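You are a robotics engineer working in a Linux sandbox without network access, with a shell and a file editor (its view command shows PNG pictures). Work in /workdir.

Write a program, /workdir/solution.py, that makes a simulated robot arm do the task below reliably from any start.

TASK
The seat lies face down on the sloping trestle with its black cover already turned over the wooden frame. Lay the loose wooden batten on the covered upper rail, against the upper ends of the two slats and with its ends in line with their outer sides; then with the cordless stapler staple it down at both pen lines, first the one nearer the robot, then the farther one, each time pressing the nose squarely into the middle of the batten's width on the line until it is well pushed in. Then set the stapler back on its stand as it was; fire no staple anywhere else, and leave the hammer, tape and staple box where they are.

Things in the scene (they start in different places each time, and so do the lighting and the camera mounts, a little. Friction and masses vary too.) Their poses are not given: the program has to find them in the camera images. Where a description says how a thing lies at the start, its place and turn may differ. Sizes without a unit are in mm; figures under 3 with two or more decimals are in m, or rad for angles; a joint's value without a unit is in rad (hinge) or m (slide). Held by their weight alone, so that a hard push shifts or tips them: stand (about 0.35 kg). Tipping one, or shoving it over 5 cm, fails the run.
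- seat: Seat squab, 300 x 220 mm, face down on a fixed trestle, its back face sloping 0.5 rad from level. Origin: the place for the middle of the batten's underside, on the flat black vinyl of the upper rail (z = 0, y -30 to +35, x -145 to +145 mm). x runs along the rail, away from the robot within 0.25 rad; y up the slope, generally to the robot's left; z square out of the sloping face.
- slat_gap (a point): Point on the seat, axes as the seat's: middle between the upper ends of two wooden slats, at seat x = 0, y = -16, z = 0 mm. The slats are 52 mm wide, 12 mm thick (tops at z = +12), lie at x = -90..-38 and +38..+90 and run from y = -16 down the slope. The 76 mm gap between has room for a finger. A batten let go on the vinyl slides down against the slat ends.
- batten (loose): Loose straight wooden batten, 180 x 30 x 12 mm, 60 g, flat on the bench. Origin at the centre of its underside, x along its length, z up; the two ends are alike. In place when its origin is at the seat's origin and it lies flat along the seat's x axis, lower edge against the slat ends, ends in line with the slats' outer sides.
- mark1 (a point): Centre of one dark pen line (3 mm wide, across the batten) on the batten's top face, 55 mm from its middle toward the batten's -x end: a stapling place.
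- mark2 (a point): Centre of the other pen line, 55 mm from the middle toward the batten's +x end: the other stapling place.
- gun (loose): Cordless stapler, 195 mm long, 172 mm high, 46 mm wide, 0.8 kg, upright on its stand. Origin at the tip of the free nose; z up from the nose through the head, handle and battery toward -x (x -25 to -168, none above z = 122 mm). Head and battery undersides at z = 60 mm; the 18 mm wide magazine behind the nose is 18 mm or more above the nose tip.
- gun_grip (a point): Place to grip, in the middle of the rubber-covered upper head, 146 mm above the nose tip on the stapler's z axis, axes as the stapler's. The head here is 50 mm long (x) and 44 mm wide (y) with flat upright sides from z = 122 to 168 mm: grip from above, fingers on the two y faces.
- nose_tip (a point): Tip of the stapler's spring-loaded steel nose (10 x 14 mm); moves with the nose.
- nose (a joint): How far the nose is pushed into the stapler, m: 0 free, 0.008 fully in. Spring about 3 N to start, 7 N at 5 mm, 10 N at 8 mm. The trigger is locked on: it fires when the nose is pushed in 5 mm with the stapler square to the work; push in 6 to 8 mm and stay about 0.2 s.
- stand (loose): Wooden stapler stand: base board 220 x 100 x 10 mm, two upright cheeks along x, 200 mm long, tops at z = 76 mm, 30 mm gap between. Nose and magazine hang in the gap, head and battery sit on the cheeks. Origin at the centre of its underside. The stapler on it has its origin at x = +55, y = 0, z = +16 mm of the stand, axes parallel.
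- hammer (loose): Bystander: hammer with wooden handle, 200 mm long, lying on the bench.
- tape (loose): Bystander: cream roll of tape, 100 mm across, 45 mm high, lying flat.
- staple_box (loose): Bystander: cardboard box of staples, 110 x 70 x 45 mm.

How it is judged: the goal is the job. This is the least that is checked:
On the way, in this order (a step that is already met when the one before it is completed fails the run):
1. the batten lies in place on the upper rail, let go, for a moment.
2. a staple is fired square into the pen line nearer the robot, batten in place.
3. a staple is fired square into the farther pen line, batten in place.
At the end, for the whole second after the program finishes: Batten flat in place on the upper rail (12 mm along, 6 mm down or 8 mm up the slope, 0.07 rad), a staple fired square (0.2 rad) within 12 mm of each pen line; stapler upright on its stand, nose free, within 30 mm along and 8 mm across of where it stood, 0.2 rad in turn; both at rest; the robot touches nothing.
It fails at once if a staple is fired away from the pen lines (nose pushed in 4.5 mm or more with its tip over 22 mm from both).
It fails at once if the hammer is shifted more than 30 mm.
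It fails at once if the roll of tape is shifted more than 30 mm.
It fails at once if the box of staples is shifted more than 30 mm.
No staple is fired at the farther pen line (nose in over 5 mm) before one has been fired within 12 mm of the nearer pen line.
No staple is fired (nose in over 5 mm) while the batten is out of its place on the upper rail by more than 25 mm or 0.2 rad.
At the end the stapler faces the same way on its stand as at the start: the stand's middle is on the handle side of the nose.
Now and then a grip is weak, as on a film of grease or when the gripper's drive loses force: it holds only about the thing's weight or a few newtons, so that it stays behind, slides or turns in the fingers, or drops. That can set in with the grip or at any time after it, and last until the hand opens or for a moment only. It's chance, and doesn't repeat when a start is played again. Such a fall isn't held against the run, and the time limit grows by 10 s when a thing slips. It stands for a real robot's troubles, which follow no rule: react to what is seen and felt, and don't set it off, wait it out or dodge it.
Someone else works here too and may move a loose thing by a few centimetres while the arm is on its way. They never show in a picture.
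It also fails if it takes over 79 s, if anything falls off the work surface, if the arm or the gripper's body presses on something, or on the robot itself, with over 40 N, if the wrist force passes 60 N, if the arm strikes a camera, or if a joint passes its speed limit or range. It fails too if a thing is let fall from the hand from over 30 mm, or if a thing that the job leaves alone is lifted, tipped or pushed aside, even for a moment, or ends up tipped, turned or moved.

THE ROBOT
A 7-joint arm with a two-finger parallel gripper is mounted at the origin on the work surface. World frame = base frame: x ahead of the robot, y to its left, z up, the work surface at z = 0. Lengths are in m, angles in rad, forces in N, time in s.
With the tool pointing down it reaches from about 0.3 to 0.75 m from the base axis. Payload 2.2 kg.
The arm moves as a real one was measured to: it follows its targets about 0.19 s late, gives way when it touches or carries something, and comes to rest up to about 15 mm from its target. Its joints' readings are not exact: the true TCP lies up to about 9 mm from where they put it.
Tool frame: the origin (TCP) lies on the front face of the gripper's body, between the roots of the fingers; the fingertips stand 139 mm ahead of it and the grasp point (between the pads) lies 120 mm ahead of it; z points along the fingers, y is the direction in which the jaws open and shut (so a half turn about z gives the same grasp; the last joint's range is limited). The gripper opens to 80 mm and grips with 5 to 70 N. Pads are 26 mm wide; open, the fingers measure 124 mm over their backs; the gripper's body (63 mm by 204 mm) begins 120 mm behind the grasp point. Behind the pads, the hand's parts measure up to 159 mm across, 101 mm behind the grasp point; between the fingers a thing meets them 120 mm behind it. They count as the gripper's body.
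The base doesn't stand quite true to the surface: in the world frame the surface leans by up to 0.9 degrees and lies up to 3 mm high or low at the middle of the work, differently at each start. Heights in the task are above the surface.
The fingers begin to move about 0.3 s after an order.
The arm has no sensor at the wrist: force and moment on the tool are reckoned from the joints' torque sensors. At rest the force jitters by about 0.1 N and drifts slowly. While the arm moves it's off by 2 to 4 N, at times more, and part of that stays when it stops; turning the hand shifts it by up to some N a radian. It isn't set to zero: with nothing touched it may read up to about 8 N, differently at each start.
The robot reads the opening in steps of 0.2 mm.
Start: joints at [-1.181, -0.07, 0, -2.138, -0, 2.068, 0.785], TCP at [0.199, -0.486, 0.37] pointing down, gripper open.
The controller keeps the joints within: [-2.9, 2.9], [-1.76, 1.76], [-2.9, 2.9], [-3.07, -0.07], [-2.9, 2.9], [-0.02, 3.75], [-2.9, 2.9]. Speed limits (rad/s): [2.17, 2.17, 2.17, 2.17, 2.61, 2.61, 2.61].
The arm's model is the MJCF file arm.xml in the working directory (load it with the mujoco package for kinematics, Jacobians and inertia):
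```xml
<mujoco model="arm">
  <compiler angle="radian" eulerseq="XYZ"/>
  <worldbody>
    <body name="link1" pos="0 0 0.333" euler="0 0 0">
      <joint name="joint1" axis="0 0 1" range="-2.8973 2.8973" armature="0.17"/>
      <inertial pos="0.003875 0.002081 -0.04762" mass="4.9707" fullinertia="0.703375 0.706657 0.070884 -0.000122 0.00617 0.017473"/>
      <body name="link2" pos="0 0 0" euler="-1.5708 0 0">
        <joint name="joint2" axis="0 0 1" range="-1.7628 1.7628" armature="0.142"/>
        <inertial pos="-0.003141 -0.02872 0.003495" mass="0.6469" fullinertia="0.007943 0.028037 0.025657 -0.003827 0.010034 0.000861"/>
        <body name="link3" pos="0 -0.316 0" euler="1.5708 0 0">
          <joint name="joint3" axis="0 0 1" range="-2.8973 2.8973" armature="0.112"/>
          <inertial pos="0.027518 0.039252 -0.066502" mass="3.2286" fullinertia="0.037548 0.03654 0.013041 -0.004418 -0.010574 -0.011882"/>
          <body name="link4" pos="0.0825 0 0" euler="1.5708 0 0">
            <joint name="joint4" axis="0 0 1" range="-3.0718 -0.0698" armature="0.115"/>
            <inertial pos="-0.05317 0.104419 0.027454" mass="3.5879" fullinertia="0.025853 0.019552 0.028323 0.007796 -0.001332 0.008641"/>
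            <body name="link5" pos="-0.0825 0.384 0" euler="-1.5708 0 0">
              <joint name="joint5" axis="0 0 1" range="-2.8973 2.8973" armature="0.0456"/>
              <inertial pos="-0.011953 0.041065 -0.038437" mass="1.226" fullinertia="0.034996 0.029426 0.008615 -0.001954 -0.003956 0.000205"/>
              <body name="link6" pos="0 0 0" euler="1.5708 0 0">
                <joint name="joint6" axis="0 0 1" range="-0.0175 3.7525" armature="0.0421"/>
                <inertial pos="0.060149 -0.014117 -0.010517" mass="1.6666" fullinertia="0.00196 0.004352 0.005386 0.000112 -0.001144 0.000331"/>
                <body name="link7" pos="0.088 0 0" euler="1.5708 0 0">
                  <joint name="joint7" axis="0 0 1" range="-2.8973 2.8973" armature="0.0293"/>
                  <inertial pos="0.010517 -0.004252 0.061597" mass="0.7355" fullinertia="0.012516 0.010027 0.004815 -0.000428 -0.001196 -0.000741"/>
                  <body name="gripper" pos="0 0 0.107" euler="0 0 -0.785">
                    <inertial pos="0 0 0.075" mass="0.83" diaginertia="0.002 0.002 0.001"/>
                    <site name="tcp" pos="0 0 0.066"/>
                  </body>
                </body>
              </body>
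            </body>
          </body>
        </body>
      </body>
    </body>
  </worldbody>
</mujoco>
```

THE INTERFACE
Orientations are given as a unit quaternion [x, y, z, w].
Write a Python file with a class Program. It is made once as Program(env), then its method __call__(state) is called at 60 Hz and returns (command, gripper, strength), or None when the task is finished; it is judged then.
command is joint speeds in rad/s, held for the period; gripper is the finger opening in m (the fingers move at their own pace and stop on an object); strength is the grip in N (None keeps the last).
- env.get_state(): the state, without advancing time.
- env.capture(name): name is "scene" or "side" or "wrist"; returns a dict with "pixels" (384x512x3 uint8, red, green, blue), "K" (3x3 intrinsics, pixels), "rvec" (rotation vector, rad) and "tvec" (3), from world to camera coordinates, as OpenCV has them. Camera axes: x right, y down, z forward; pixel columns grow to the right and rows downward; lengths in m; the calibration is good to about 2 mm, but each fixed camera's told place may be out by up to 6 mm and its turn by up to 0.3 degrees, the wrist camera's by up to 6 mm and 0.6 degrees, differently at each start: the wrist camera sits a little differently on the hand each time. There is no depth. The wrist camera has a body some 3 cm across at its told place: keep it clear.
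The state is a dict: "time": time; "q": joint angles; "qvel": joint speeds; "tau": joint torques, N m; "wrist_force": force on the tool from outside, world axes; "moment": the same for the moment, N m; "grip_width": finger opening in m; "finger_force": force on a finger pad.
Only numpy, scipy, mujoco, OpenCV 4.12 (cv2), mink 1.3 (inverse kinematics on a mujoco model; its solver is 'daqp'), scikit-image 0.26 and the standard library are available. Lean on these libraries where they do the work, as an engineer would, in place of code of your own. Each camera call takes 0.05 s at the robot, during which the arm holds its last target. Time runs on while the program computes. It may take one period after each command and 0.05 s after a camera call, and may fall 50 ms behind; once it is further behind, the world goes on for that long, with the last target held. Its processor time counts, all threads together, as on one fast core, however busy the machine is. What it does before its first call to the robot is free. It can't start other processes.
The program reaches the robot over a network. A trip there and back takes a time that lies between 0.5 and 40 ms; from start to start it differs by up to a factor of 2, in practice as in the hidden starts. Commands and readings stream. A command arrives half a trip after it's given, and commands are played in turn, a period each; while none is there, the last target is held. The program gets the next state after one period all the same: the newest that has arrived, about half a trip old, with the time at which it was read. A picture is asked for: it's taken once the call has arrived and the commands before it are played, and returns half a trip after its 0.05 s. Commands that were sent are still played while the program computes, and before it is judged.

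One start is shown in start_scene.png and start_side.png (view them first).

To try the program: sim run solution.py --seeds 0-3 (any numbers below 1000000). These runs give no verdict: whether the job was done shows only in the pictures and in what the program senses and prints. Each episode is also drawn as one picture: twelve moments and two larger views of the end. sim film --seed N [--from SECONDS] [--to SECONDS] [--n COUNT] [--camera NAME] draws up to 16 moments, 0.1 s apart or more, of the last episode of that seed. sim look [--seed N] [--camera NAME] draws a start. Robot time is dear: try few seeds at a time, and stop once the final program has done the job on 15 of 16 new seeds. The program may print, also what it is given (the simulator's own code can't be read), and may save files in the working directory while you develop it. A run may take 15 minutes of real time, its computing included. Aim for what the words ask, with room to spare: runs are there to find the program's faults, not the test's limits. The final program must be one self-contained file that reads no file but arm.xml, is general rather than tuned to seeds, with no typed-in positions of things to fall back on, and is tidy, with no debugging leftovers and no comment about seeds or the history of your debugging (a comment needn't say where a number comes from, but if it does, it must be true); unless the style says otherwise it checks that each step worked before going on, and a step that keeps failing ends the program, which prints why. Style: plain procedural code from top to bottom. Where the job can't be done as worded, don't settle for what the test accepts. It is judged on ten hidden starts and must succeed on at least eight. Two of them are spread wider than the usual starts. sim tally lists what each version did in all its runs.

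View /workdir/start_scene.png

View /workdir/start_side.png

```bash
cd /workdir; ls -la; sim --help; sim run --help; sim look --help; sim film --help; nproc; python -V
```

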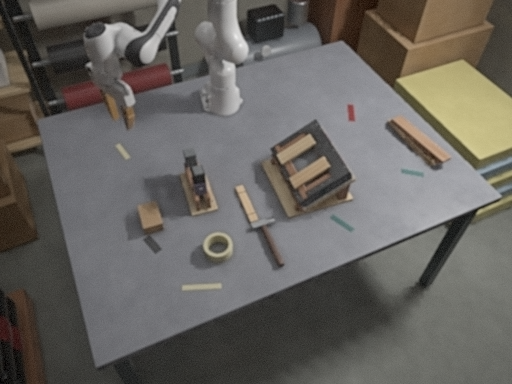

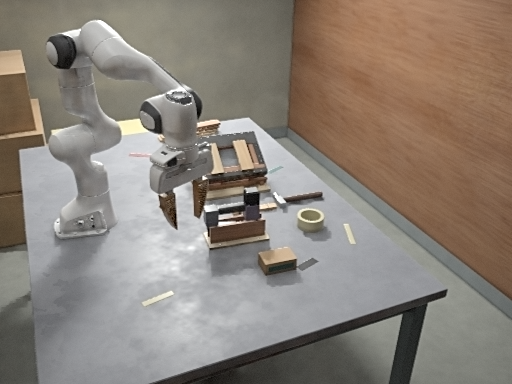

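```text
total 544
drwxr-xr-x  3 agent agent   4096 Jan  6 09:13 .
drwxr-xr-x 23 root  root    4096 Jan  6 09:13 ..
-rw-r--r--  1 agent agent   2536 Jan  1  1970 arm.xml
drwxr-xr-x  2 agent agent   4096 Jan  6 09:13 pics
-rw-r--r--  1 agent agent 281872 Jan  1  1970 start_scene.png
-rw-r--r--  1 agent agent 256493 Jan  1  1970 start_side.png
usage: sim [-h] {run,look,film,tally} ...

positional arguments:
  {run,look,film,tally}

options:
  -h, --help            show this help message and exit
usage: sim run [-h] [--seeds SEEDS] [--film] program

positional arguments:
  program

options:
  -h, --help     show this help message and exit
  --seeds SEEDS
  --film
usage: sim look [-h] [--seed SEED] [--camera CAMERA]

options:
  -h, --help       show this help message and exit
  --seed SEED
  --camera CAMERA
usage: sim film [-h] [--seed SEED] [--from START] [--to STOP] [--n N]
                [--camera CAMERA]

options:
  -h, --help       show this help message and exit
  --seed SEED
  --from START
  --to STOP
  --n N
  --camera CAMERA
4
Python 3.13.15
```

```bash
cd /workdir; for s in 1 2 3 4 5 6 7 8; do sim look --seed $s --camera scene; done; sim look --seed 1 --camera wrist; sim look --seed 1 --camera side; ls pics; sim tally; pip list 2>/dev/null
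```

```text
picture: /workdir/pics/look_1.png
picture: /workdir/pics/look_2.png
picture: /workdir/pics/look_3.png
picture: /workdir/pics/look_4.png
picture: /workdir/pics/look_5.png
picture: /workdir/pics/look_6.png
picture: /workdir/pics/look_7.png
picture: /workdir/pics/look_8.png
picture: /workdir/pics/look_9.png
picture: /workdir/pics/look_10.png
look_1.png
look_10.png
look_2.png
look_3.png
look_4.png
look_5.png
look_6.png
look_7.png
look_8.png
look_9.png
no runs yet
```

```bash
cd /workdir; python -c "
import cv2,numpy as np
ims=[cv2.imread(f'pics/look_{i}.png') for i in range(1,11)]
print([i.shape for i in ims])
ims=[cv2.resize(i,(512,384)) for i in ims]+[np.zeros((384,512,3),np.uint8)]*2
cv2.imwrite('pics/m.png',np.vstack([np.hstack(ims[i:i+3]) for i in range(0,12,3)]))"
```

View /workdir/pics/m.png

```text
[(384, 512, 3), (384, 512, 3), (384, 512, 3), (384, 512, 3), (384, 512, 3), (384, 512, 3), (384, 512, 3), (384, 512, 3), (384, 512, 3), (384, 512, 3)]
```

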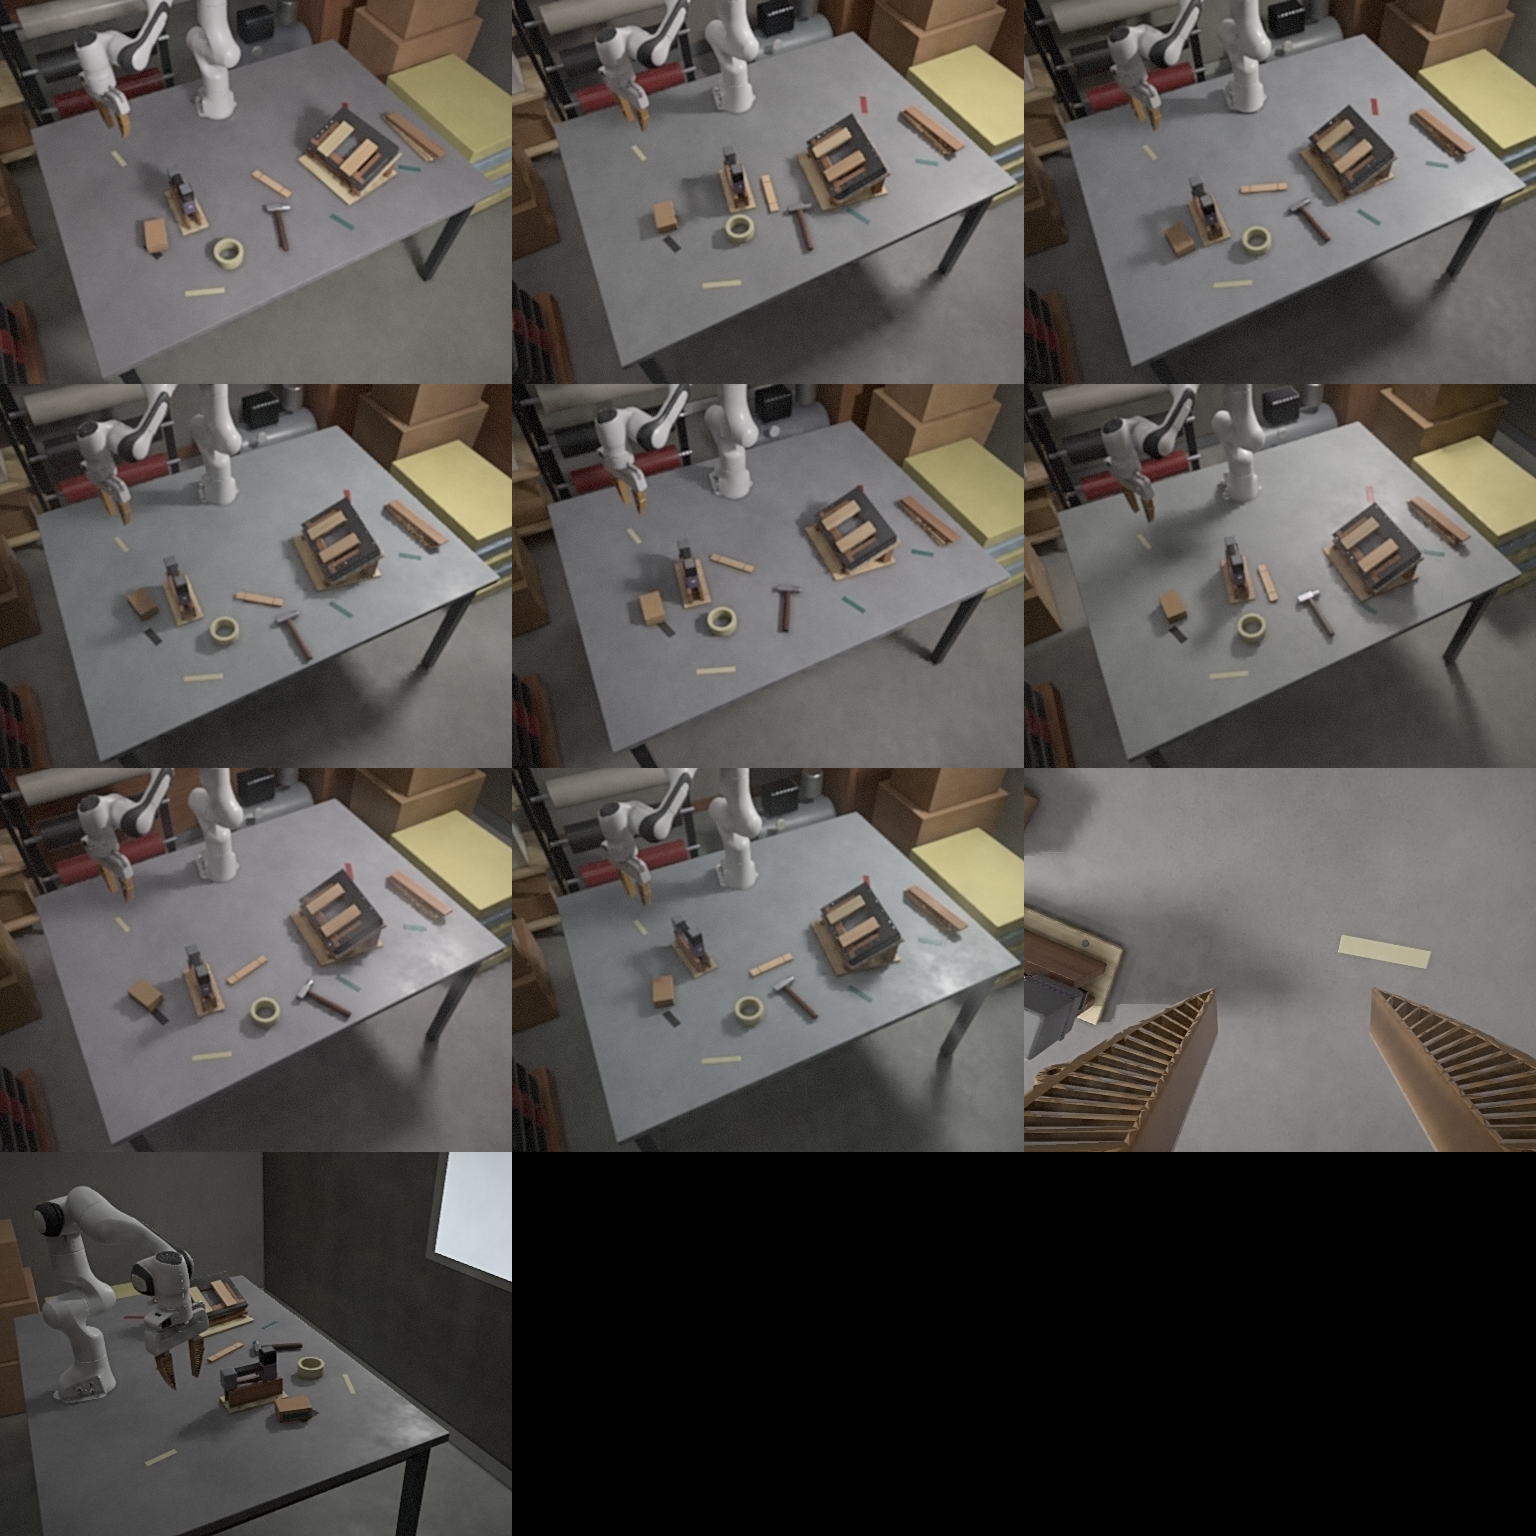

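```bash
mkdir -p /workdir/dev/d && cd /workdir && cat > dev/base.py <<'E'
import numpy as np, mujoco, cv2, pickle, time
from scipy.spatial.transform import Rotation as Rot
DT=1/60
M=mujoco.MjModel.from_xml_path('arm.xml'); D=mujoco.MjData(M)
def fk(q):
    D.qpos[:]=q; mujoco.mj_kinematics(M,D); return D.site_xpos[0].copy(), D.site_xmat[0].reshape(3,3).copy()
def jac(q):
    D.qpos[:]=q; mujoco.mj_kinematics(M,D); mujoco.mj_comPos(M,D); J=np.zeros((6,7)); mujoco.mj_jacSite(M,D,J[:3],J[3:],0); return J
def ik(p,R,q):
    q=q.copy()
    for i in range(50):
        p0,R0=fk(q); e=np.r_[p-p0,Rot.from_matrix(R@R0.T).as_rotvec()]
        J=jac(q); Ji=J.T@np.linalg.inv(J@J.T+1e-5*np.eye(6))
        n=np.zeros(7); n[2]=-q[2]
        dq=Ji@e+(np.eye(7)-Ji@J)@n*0.3
        q+=dq*min(1,0.3/abs(dq).max())
    return q
def down(yaw): return Rot.from_euler('z',yaw).as_matrix()@np.diag([1.,-1,-1])
E
cat dev/base.py - > dev/e1.py <<'E'
class Program:
    def __init__(s,env): s.env=env; s.g=s.run(); s.log=[]; s.ims=[]; s.w=0.08
    def __call__(s,st):
        s.st=st
        if not s.log: s.qt=np.array(st['q'])
        s.log.append((st,s.qt.copy()))
        v=next(s.g,None)
        if v is None:
            pickle.dump((s.log,s.ims),open('dev/d/e1_%d.pkl'%int(time.time()*1000),'wb')); return None
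        s.qt=s.qt+v*DT
        return v,s.w,20
    def go(s,q,T):
        q0=s.qt.copy(); n=int(T*60)
        for i in range(1,n+1):
            u=i/n; u=u**3*(10-15*u+6*u*u); yield (q0+(q-q0)*u-s.qt)/DT
        for i in range(50): yield np.zeros(7)
    def cap(s,n):
        c=s.env.capture(n); c['name']=n; c['q']=np.array(s.st['q']); s.ims.append(c)
        p,R=fk(c['q']); Rc=cv2.Rodrigues(np.array(c['rvec']))[0]; C=-Rc.T@np.ravel(c['tvec'])
        if len(s.ims)<5: print(n,np.round(c['K'],1).tolist(),C.round(3),(R.T@(C-p)).round(4),(R.T@Rc.T).round(3).tolist())
        print('err',(p-fk(s.qt)[0]).round(4),np.round(s.st['wrist_force'],1))
    def run(s):
        print(s.st, fk(s.qt))
        for n in('scene','side','wrist'): s.cap(n); yield np.zeros(7)
        for p,y in [((.38,-.25,.45),0),((.42,-.25,.36),0),((.40,0,.45),0),((.45,0,.25),0),((.40,0,.45),0),((.40,.3,.48),0),((.45,.3,.40),0)]:
            yield from s.go(ik(np.array(p),down(y),s.qt),1.5)
            s.cap('wrist')
        s.cap('scene');s.cap('side')
        for w in (0.044,0.03,0):
            s.w=w
            for i in range(70): yield np.zeros(7)
            s.cap('wrist')
E
sim run dev/e1.py --seeds 1-2; ls dev/d pics
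```

```text
seed 1: ran (22.1 s)
  peaks (forces smoothed over 0.04 s; joint_speed as a share of its limit): {'wrist_N': 1.57, 'joint_speed': 0.38}
  printed:
    {'time': 0.0, 'q': array([-1.18099967e+00, -6.92383720e-02,  1.81872865e-07, -2.13761888e+00,
            2.72981821e-07,  2.06793678e+00,  7.84999430e-01]), 'qvel': array([-6.86656499e-04, -2.41894603e-04,  1.00106132e-03,  1.06001343e-03,
            4.10527895e-04,  4.41029271e-05,  5.82645860e-04]), 'tau': array([ 1.22052031e+00, -2.87487248e+01,  1.21603303e+00,  2.25041402e+01,
            6.75976561e-01,  2.09455973e+00,  2.17984746e-04]), 'wrist_force': array([-1.45075354e-03, -4.34690940e+00, -1.40729333e+00]), 'moment': array([ 0.00232589, -0.00045921, -0.03280455]), 'finger_force': 0.0, 'grip_width': 0.080433} (array([ 0.19957032, -0.48578012,  0.37012257]), array([[ 3.80001340e-01, -9.24985922e-01, -1.61627963e-04],
           [-9.24985830e-01, -3.80001374e-01,  4.13314156e-04],
           [-4.43728623e-04, -7.55635762e-06, -9.99999902e-01]]))
    scene [[462.6, 0.0, 256.9], [0.0, 462.6, 186.8], [0.0, 0.0, 1.0]] [ 1.573 -0.602  1.391] [ 0.629  -1.2261 -1.0208] [[-0.649, 0.576, -0.497], [-0.761, -0.492, 0.423], [-0.0, 0.653, 0.758]]
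    err [0. 0. 0.] [-0.  -4.3 -1.4]
    side [[514.5, 0.0, 253.2], [0.0, 514.5, 181.4], [0.0, 0.0, 1.0]] [-0.129 -1.716  1.034] [ 1.0129  0.7709 -0.6645] [[0.74, 0.288, -0.607], [-0.671, 0.364, -0.646], [0.035, 0.886, 0.463]]
    err [ 0. -0.  0.] [ 0.1 -4.4 -1.5]
    wrist [[373.6, 0.0, 255.8], [0.0, 373.6, 192.4], [0.0, 0.0, 1.0]] [ 0.236 -0.544  0.417] [ 0.068  -0.0113 -0.0474] [[0.001, -0.973, -0.23], [1.0, 0.001, -0.0], [0.0, -0.23, 0.973]]
    err [-0. -0.  0.] [-0.  -4.3 -1.4]
    wrist [[373.6, 0.0, 255.8], [0.0, 373.6, 192.4], [0.0, 0.0, 1.0]] [ 0.456 -0.242  0.495] [ 0.068  -0.0113 -0.0474] [[0.001, -0.973, -0.23], [1.0, 0.001, -0.0], [0.0, -0.23, 0.973]]
    err [ 0.0079 -0.0024 -0.0026] [ 1.6  0.1 -1.6]
    err [-0.0004 -0.001   0.0004] [ 0.5  1.1 -1.6]
    err [ 0.0075 -0.0006 -0.0025] [ 4.2  1.4 -0.7]
    err [ 0.0005 -0.0011 -0.0008] [ 1.9  0.5 -0.5]
    err [ 0.0032 -0.0009 -0.005 ] [ 3.7 -0.1 -2.4]
    err [-0.0012 -0.0027 -0.0052] [ 1.7  1.6 -2.5]
    err [-0.0018  0.001  -0.0006] [ 0.4 -0.   0.3]
    err [-0.0018  0.001  -0.0006] [ 0.4 -0.   0.3]
    err [-0.0018  0.001  -0.0006] [ 0.4 -0.   0.3]
    err [-0.0018  0.001  -0.0006] [0.4 0.  0.6]
    err [-0.0018  0.001  -0.0006] [ 0.6 -0.2  0.4]
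    err [-0.0018  0.001  -0.0006] [ 0.4 -0.4  0.3]
seed 2: ran (22.09 s)
  peaks (forces smoothed over 0.04 s; joint_speed as a share of its limit): {'wrist_N': 1.57, 'joint_speed': 0.38}; upsets: ['batten was moved 19 mm at 8.8 s']
  printed:
    {'time': 0.0, 'q': array([-1.18093630e+00, -6.92330274e-02,  1.29002437e-06, -2.13761625e+00,
           -1.12492397e-06,  2.06794062e+00,  7.85000495e-01]), 'qvel': array([ 0.00045433, -0.00092735,  0.00050261, -0.00148591,  0.00012228,
           -0.00018792,  0.00047042]), 'tau': array([-2.32895760e-02, -3.01006848e+01, -6.13359890e-02,  2.48868589e+01,
            2.68608952e-01,  2.76684871e+00,  5.90061558e-02]), 'wrist_force': array([-0.21028581, -0.62744011, -4.9041813 ]), 'moment': array([ 0.13670742, -0.36397711,  0.03783073]), 'finger_force': 0.0, 'grip_width': 0.080433} (array([ 0.19960211, -0.48576879,  0.37012133]), array([[ 3.80060609e-01, -9.24961570e-01, -1.62433134e-04],
           [-9.24961479e-01, -3.80060644e-01,  4.11763876e-04],
           [-4.42600203e-04, -6.25083838e-06, -9.99999902e-01]]))
    scene [[462.6, 0.0, 256.9], [0.0, 462.6, 186.8], [0.0, 0.0, 1.0]] [ 1.568 -0.59   1.424] [ 0.6166 -1.2262 -1.0538] [[-0.661, 0.582, -0.473], [-0.75, -0.51, 0.421], [0.003, 0.633, 0.774]]
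    err [0. 0. 0.] [-0.2 -0.6 -4.9]
    side [[514.5, 0.0, 253.2], [0.0, 514.5, 181.4], [0.0, 0.0, 1.0]] [-0.148 -1.724  1.026] [ 1.0126  0.7918 -0.6568] [[0.736, 0.314, -0.599], [-0.676, 0.33, -0.659], [-0.01, 0.89, 0.455]]
    err [-0. -0.  0.] [-0.3 -0.8 -5. ]
    wrist [[373.6, 0.0, 255.8], [0.0, 373.6, 192.4], [0.0, 0.0, 1.0]] [ 0.236 -0.544  0.417] [ 0.068  -0.0113 -0.0474] [[0.001, -0.973, -0.23], [1.0, 0.001, -0.0], [0.0, -0.23, 0.973]]
    err [-0.  0.  0.] [-0.3 -0.7 -5. ]
    wrist [[373.6, 0.0, 255.8], [0.0, 373.6, 192.4], [0.0, 0.0, 1.0]] [ 0.456 -0.242  0.495] [ 0.068  -0.0113 -0.0474] [[0.001, -0.973, -0.23], [1.0, 0.001, -0.0], [0.0, -0.23, 0.973]]
    err [ 0.0079 -0.0024 -0.0026] [ 0.3 -0.7 -5.2]
    err [-0.0004 -0.001   0.0004] [ 0.3  0.4 -2.1]
    err [ 0.0075 -0.0006 -0.0025] [ 0.6  0.4 -4.9]
    err [ 0.0005 -0.0011 -0.0008] [-0.6 -0.1 -4.5]
    err [ 0.0032 -0.0009 -0.005 ] [ 0.1 -0.7 -5.7]
    err [-0.0012 -0.0028 -0.0052] [ 0.3  0.1 -6.8]
    err [-0.0018  0.001  -0.0006] [-0.2  0.1 -3.5]
    err [-0.0018  0.001  -0.0006] [-0.2  0.1 -3.5]
    err [-0.0018  0.001  -0.0006] [-0.2  0.1 -3.5]
    err [-0.0018  0.001  -0.0006] [-0.2  0.2 -3.7]
    err [-0.0018  0.001  -0.0006] [-0.5  0.4 -3.9]
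    err [-0.0018  0.001  -0.0006] [-0.3  0.3 -4.1]
seed 1 drawn, picture: /workdir/pics/film_2_1.png
seed 2 drawn, picture: /workdir/pics/film_2_2.png
2 run
dev/d:
e1_1799227082296.pkl
e1_1799227082798.pkl

pics:
film_2_1.png
film_2_2.png
look_1.png
look_10.png
look_2.png
look_3.png
look_4.png
look_5.png
look_6.png
look_7.png
look_8.png
look_9.png
m.png
```

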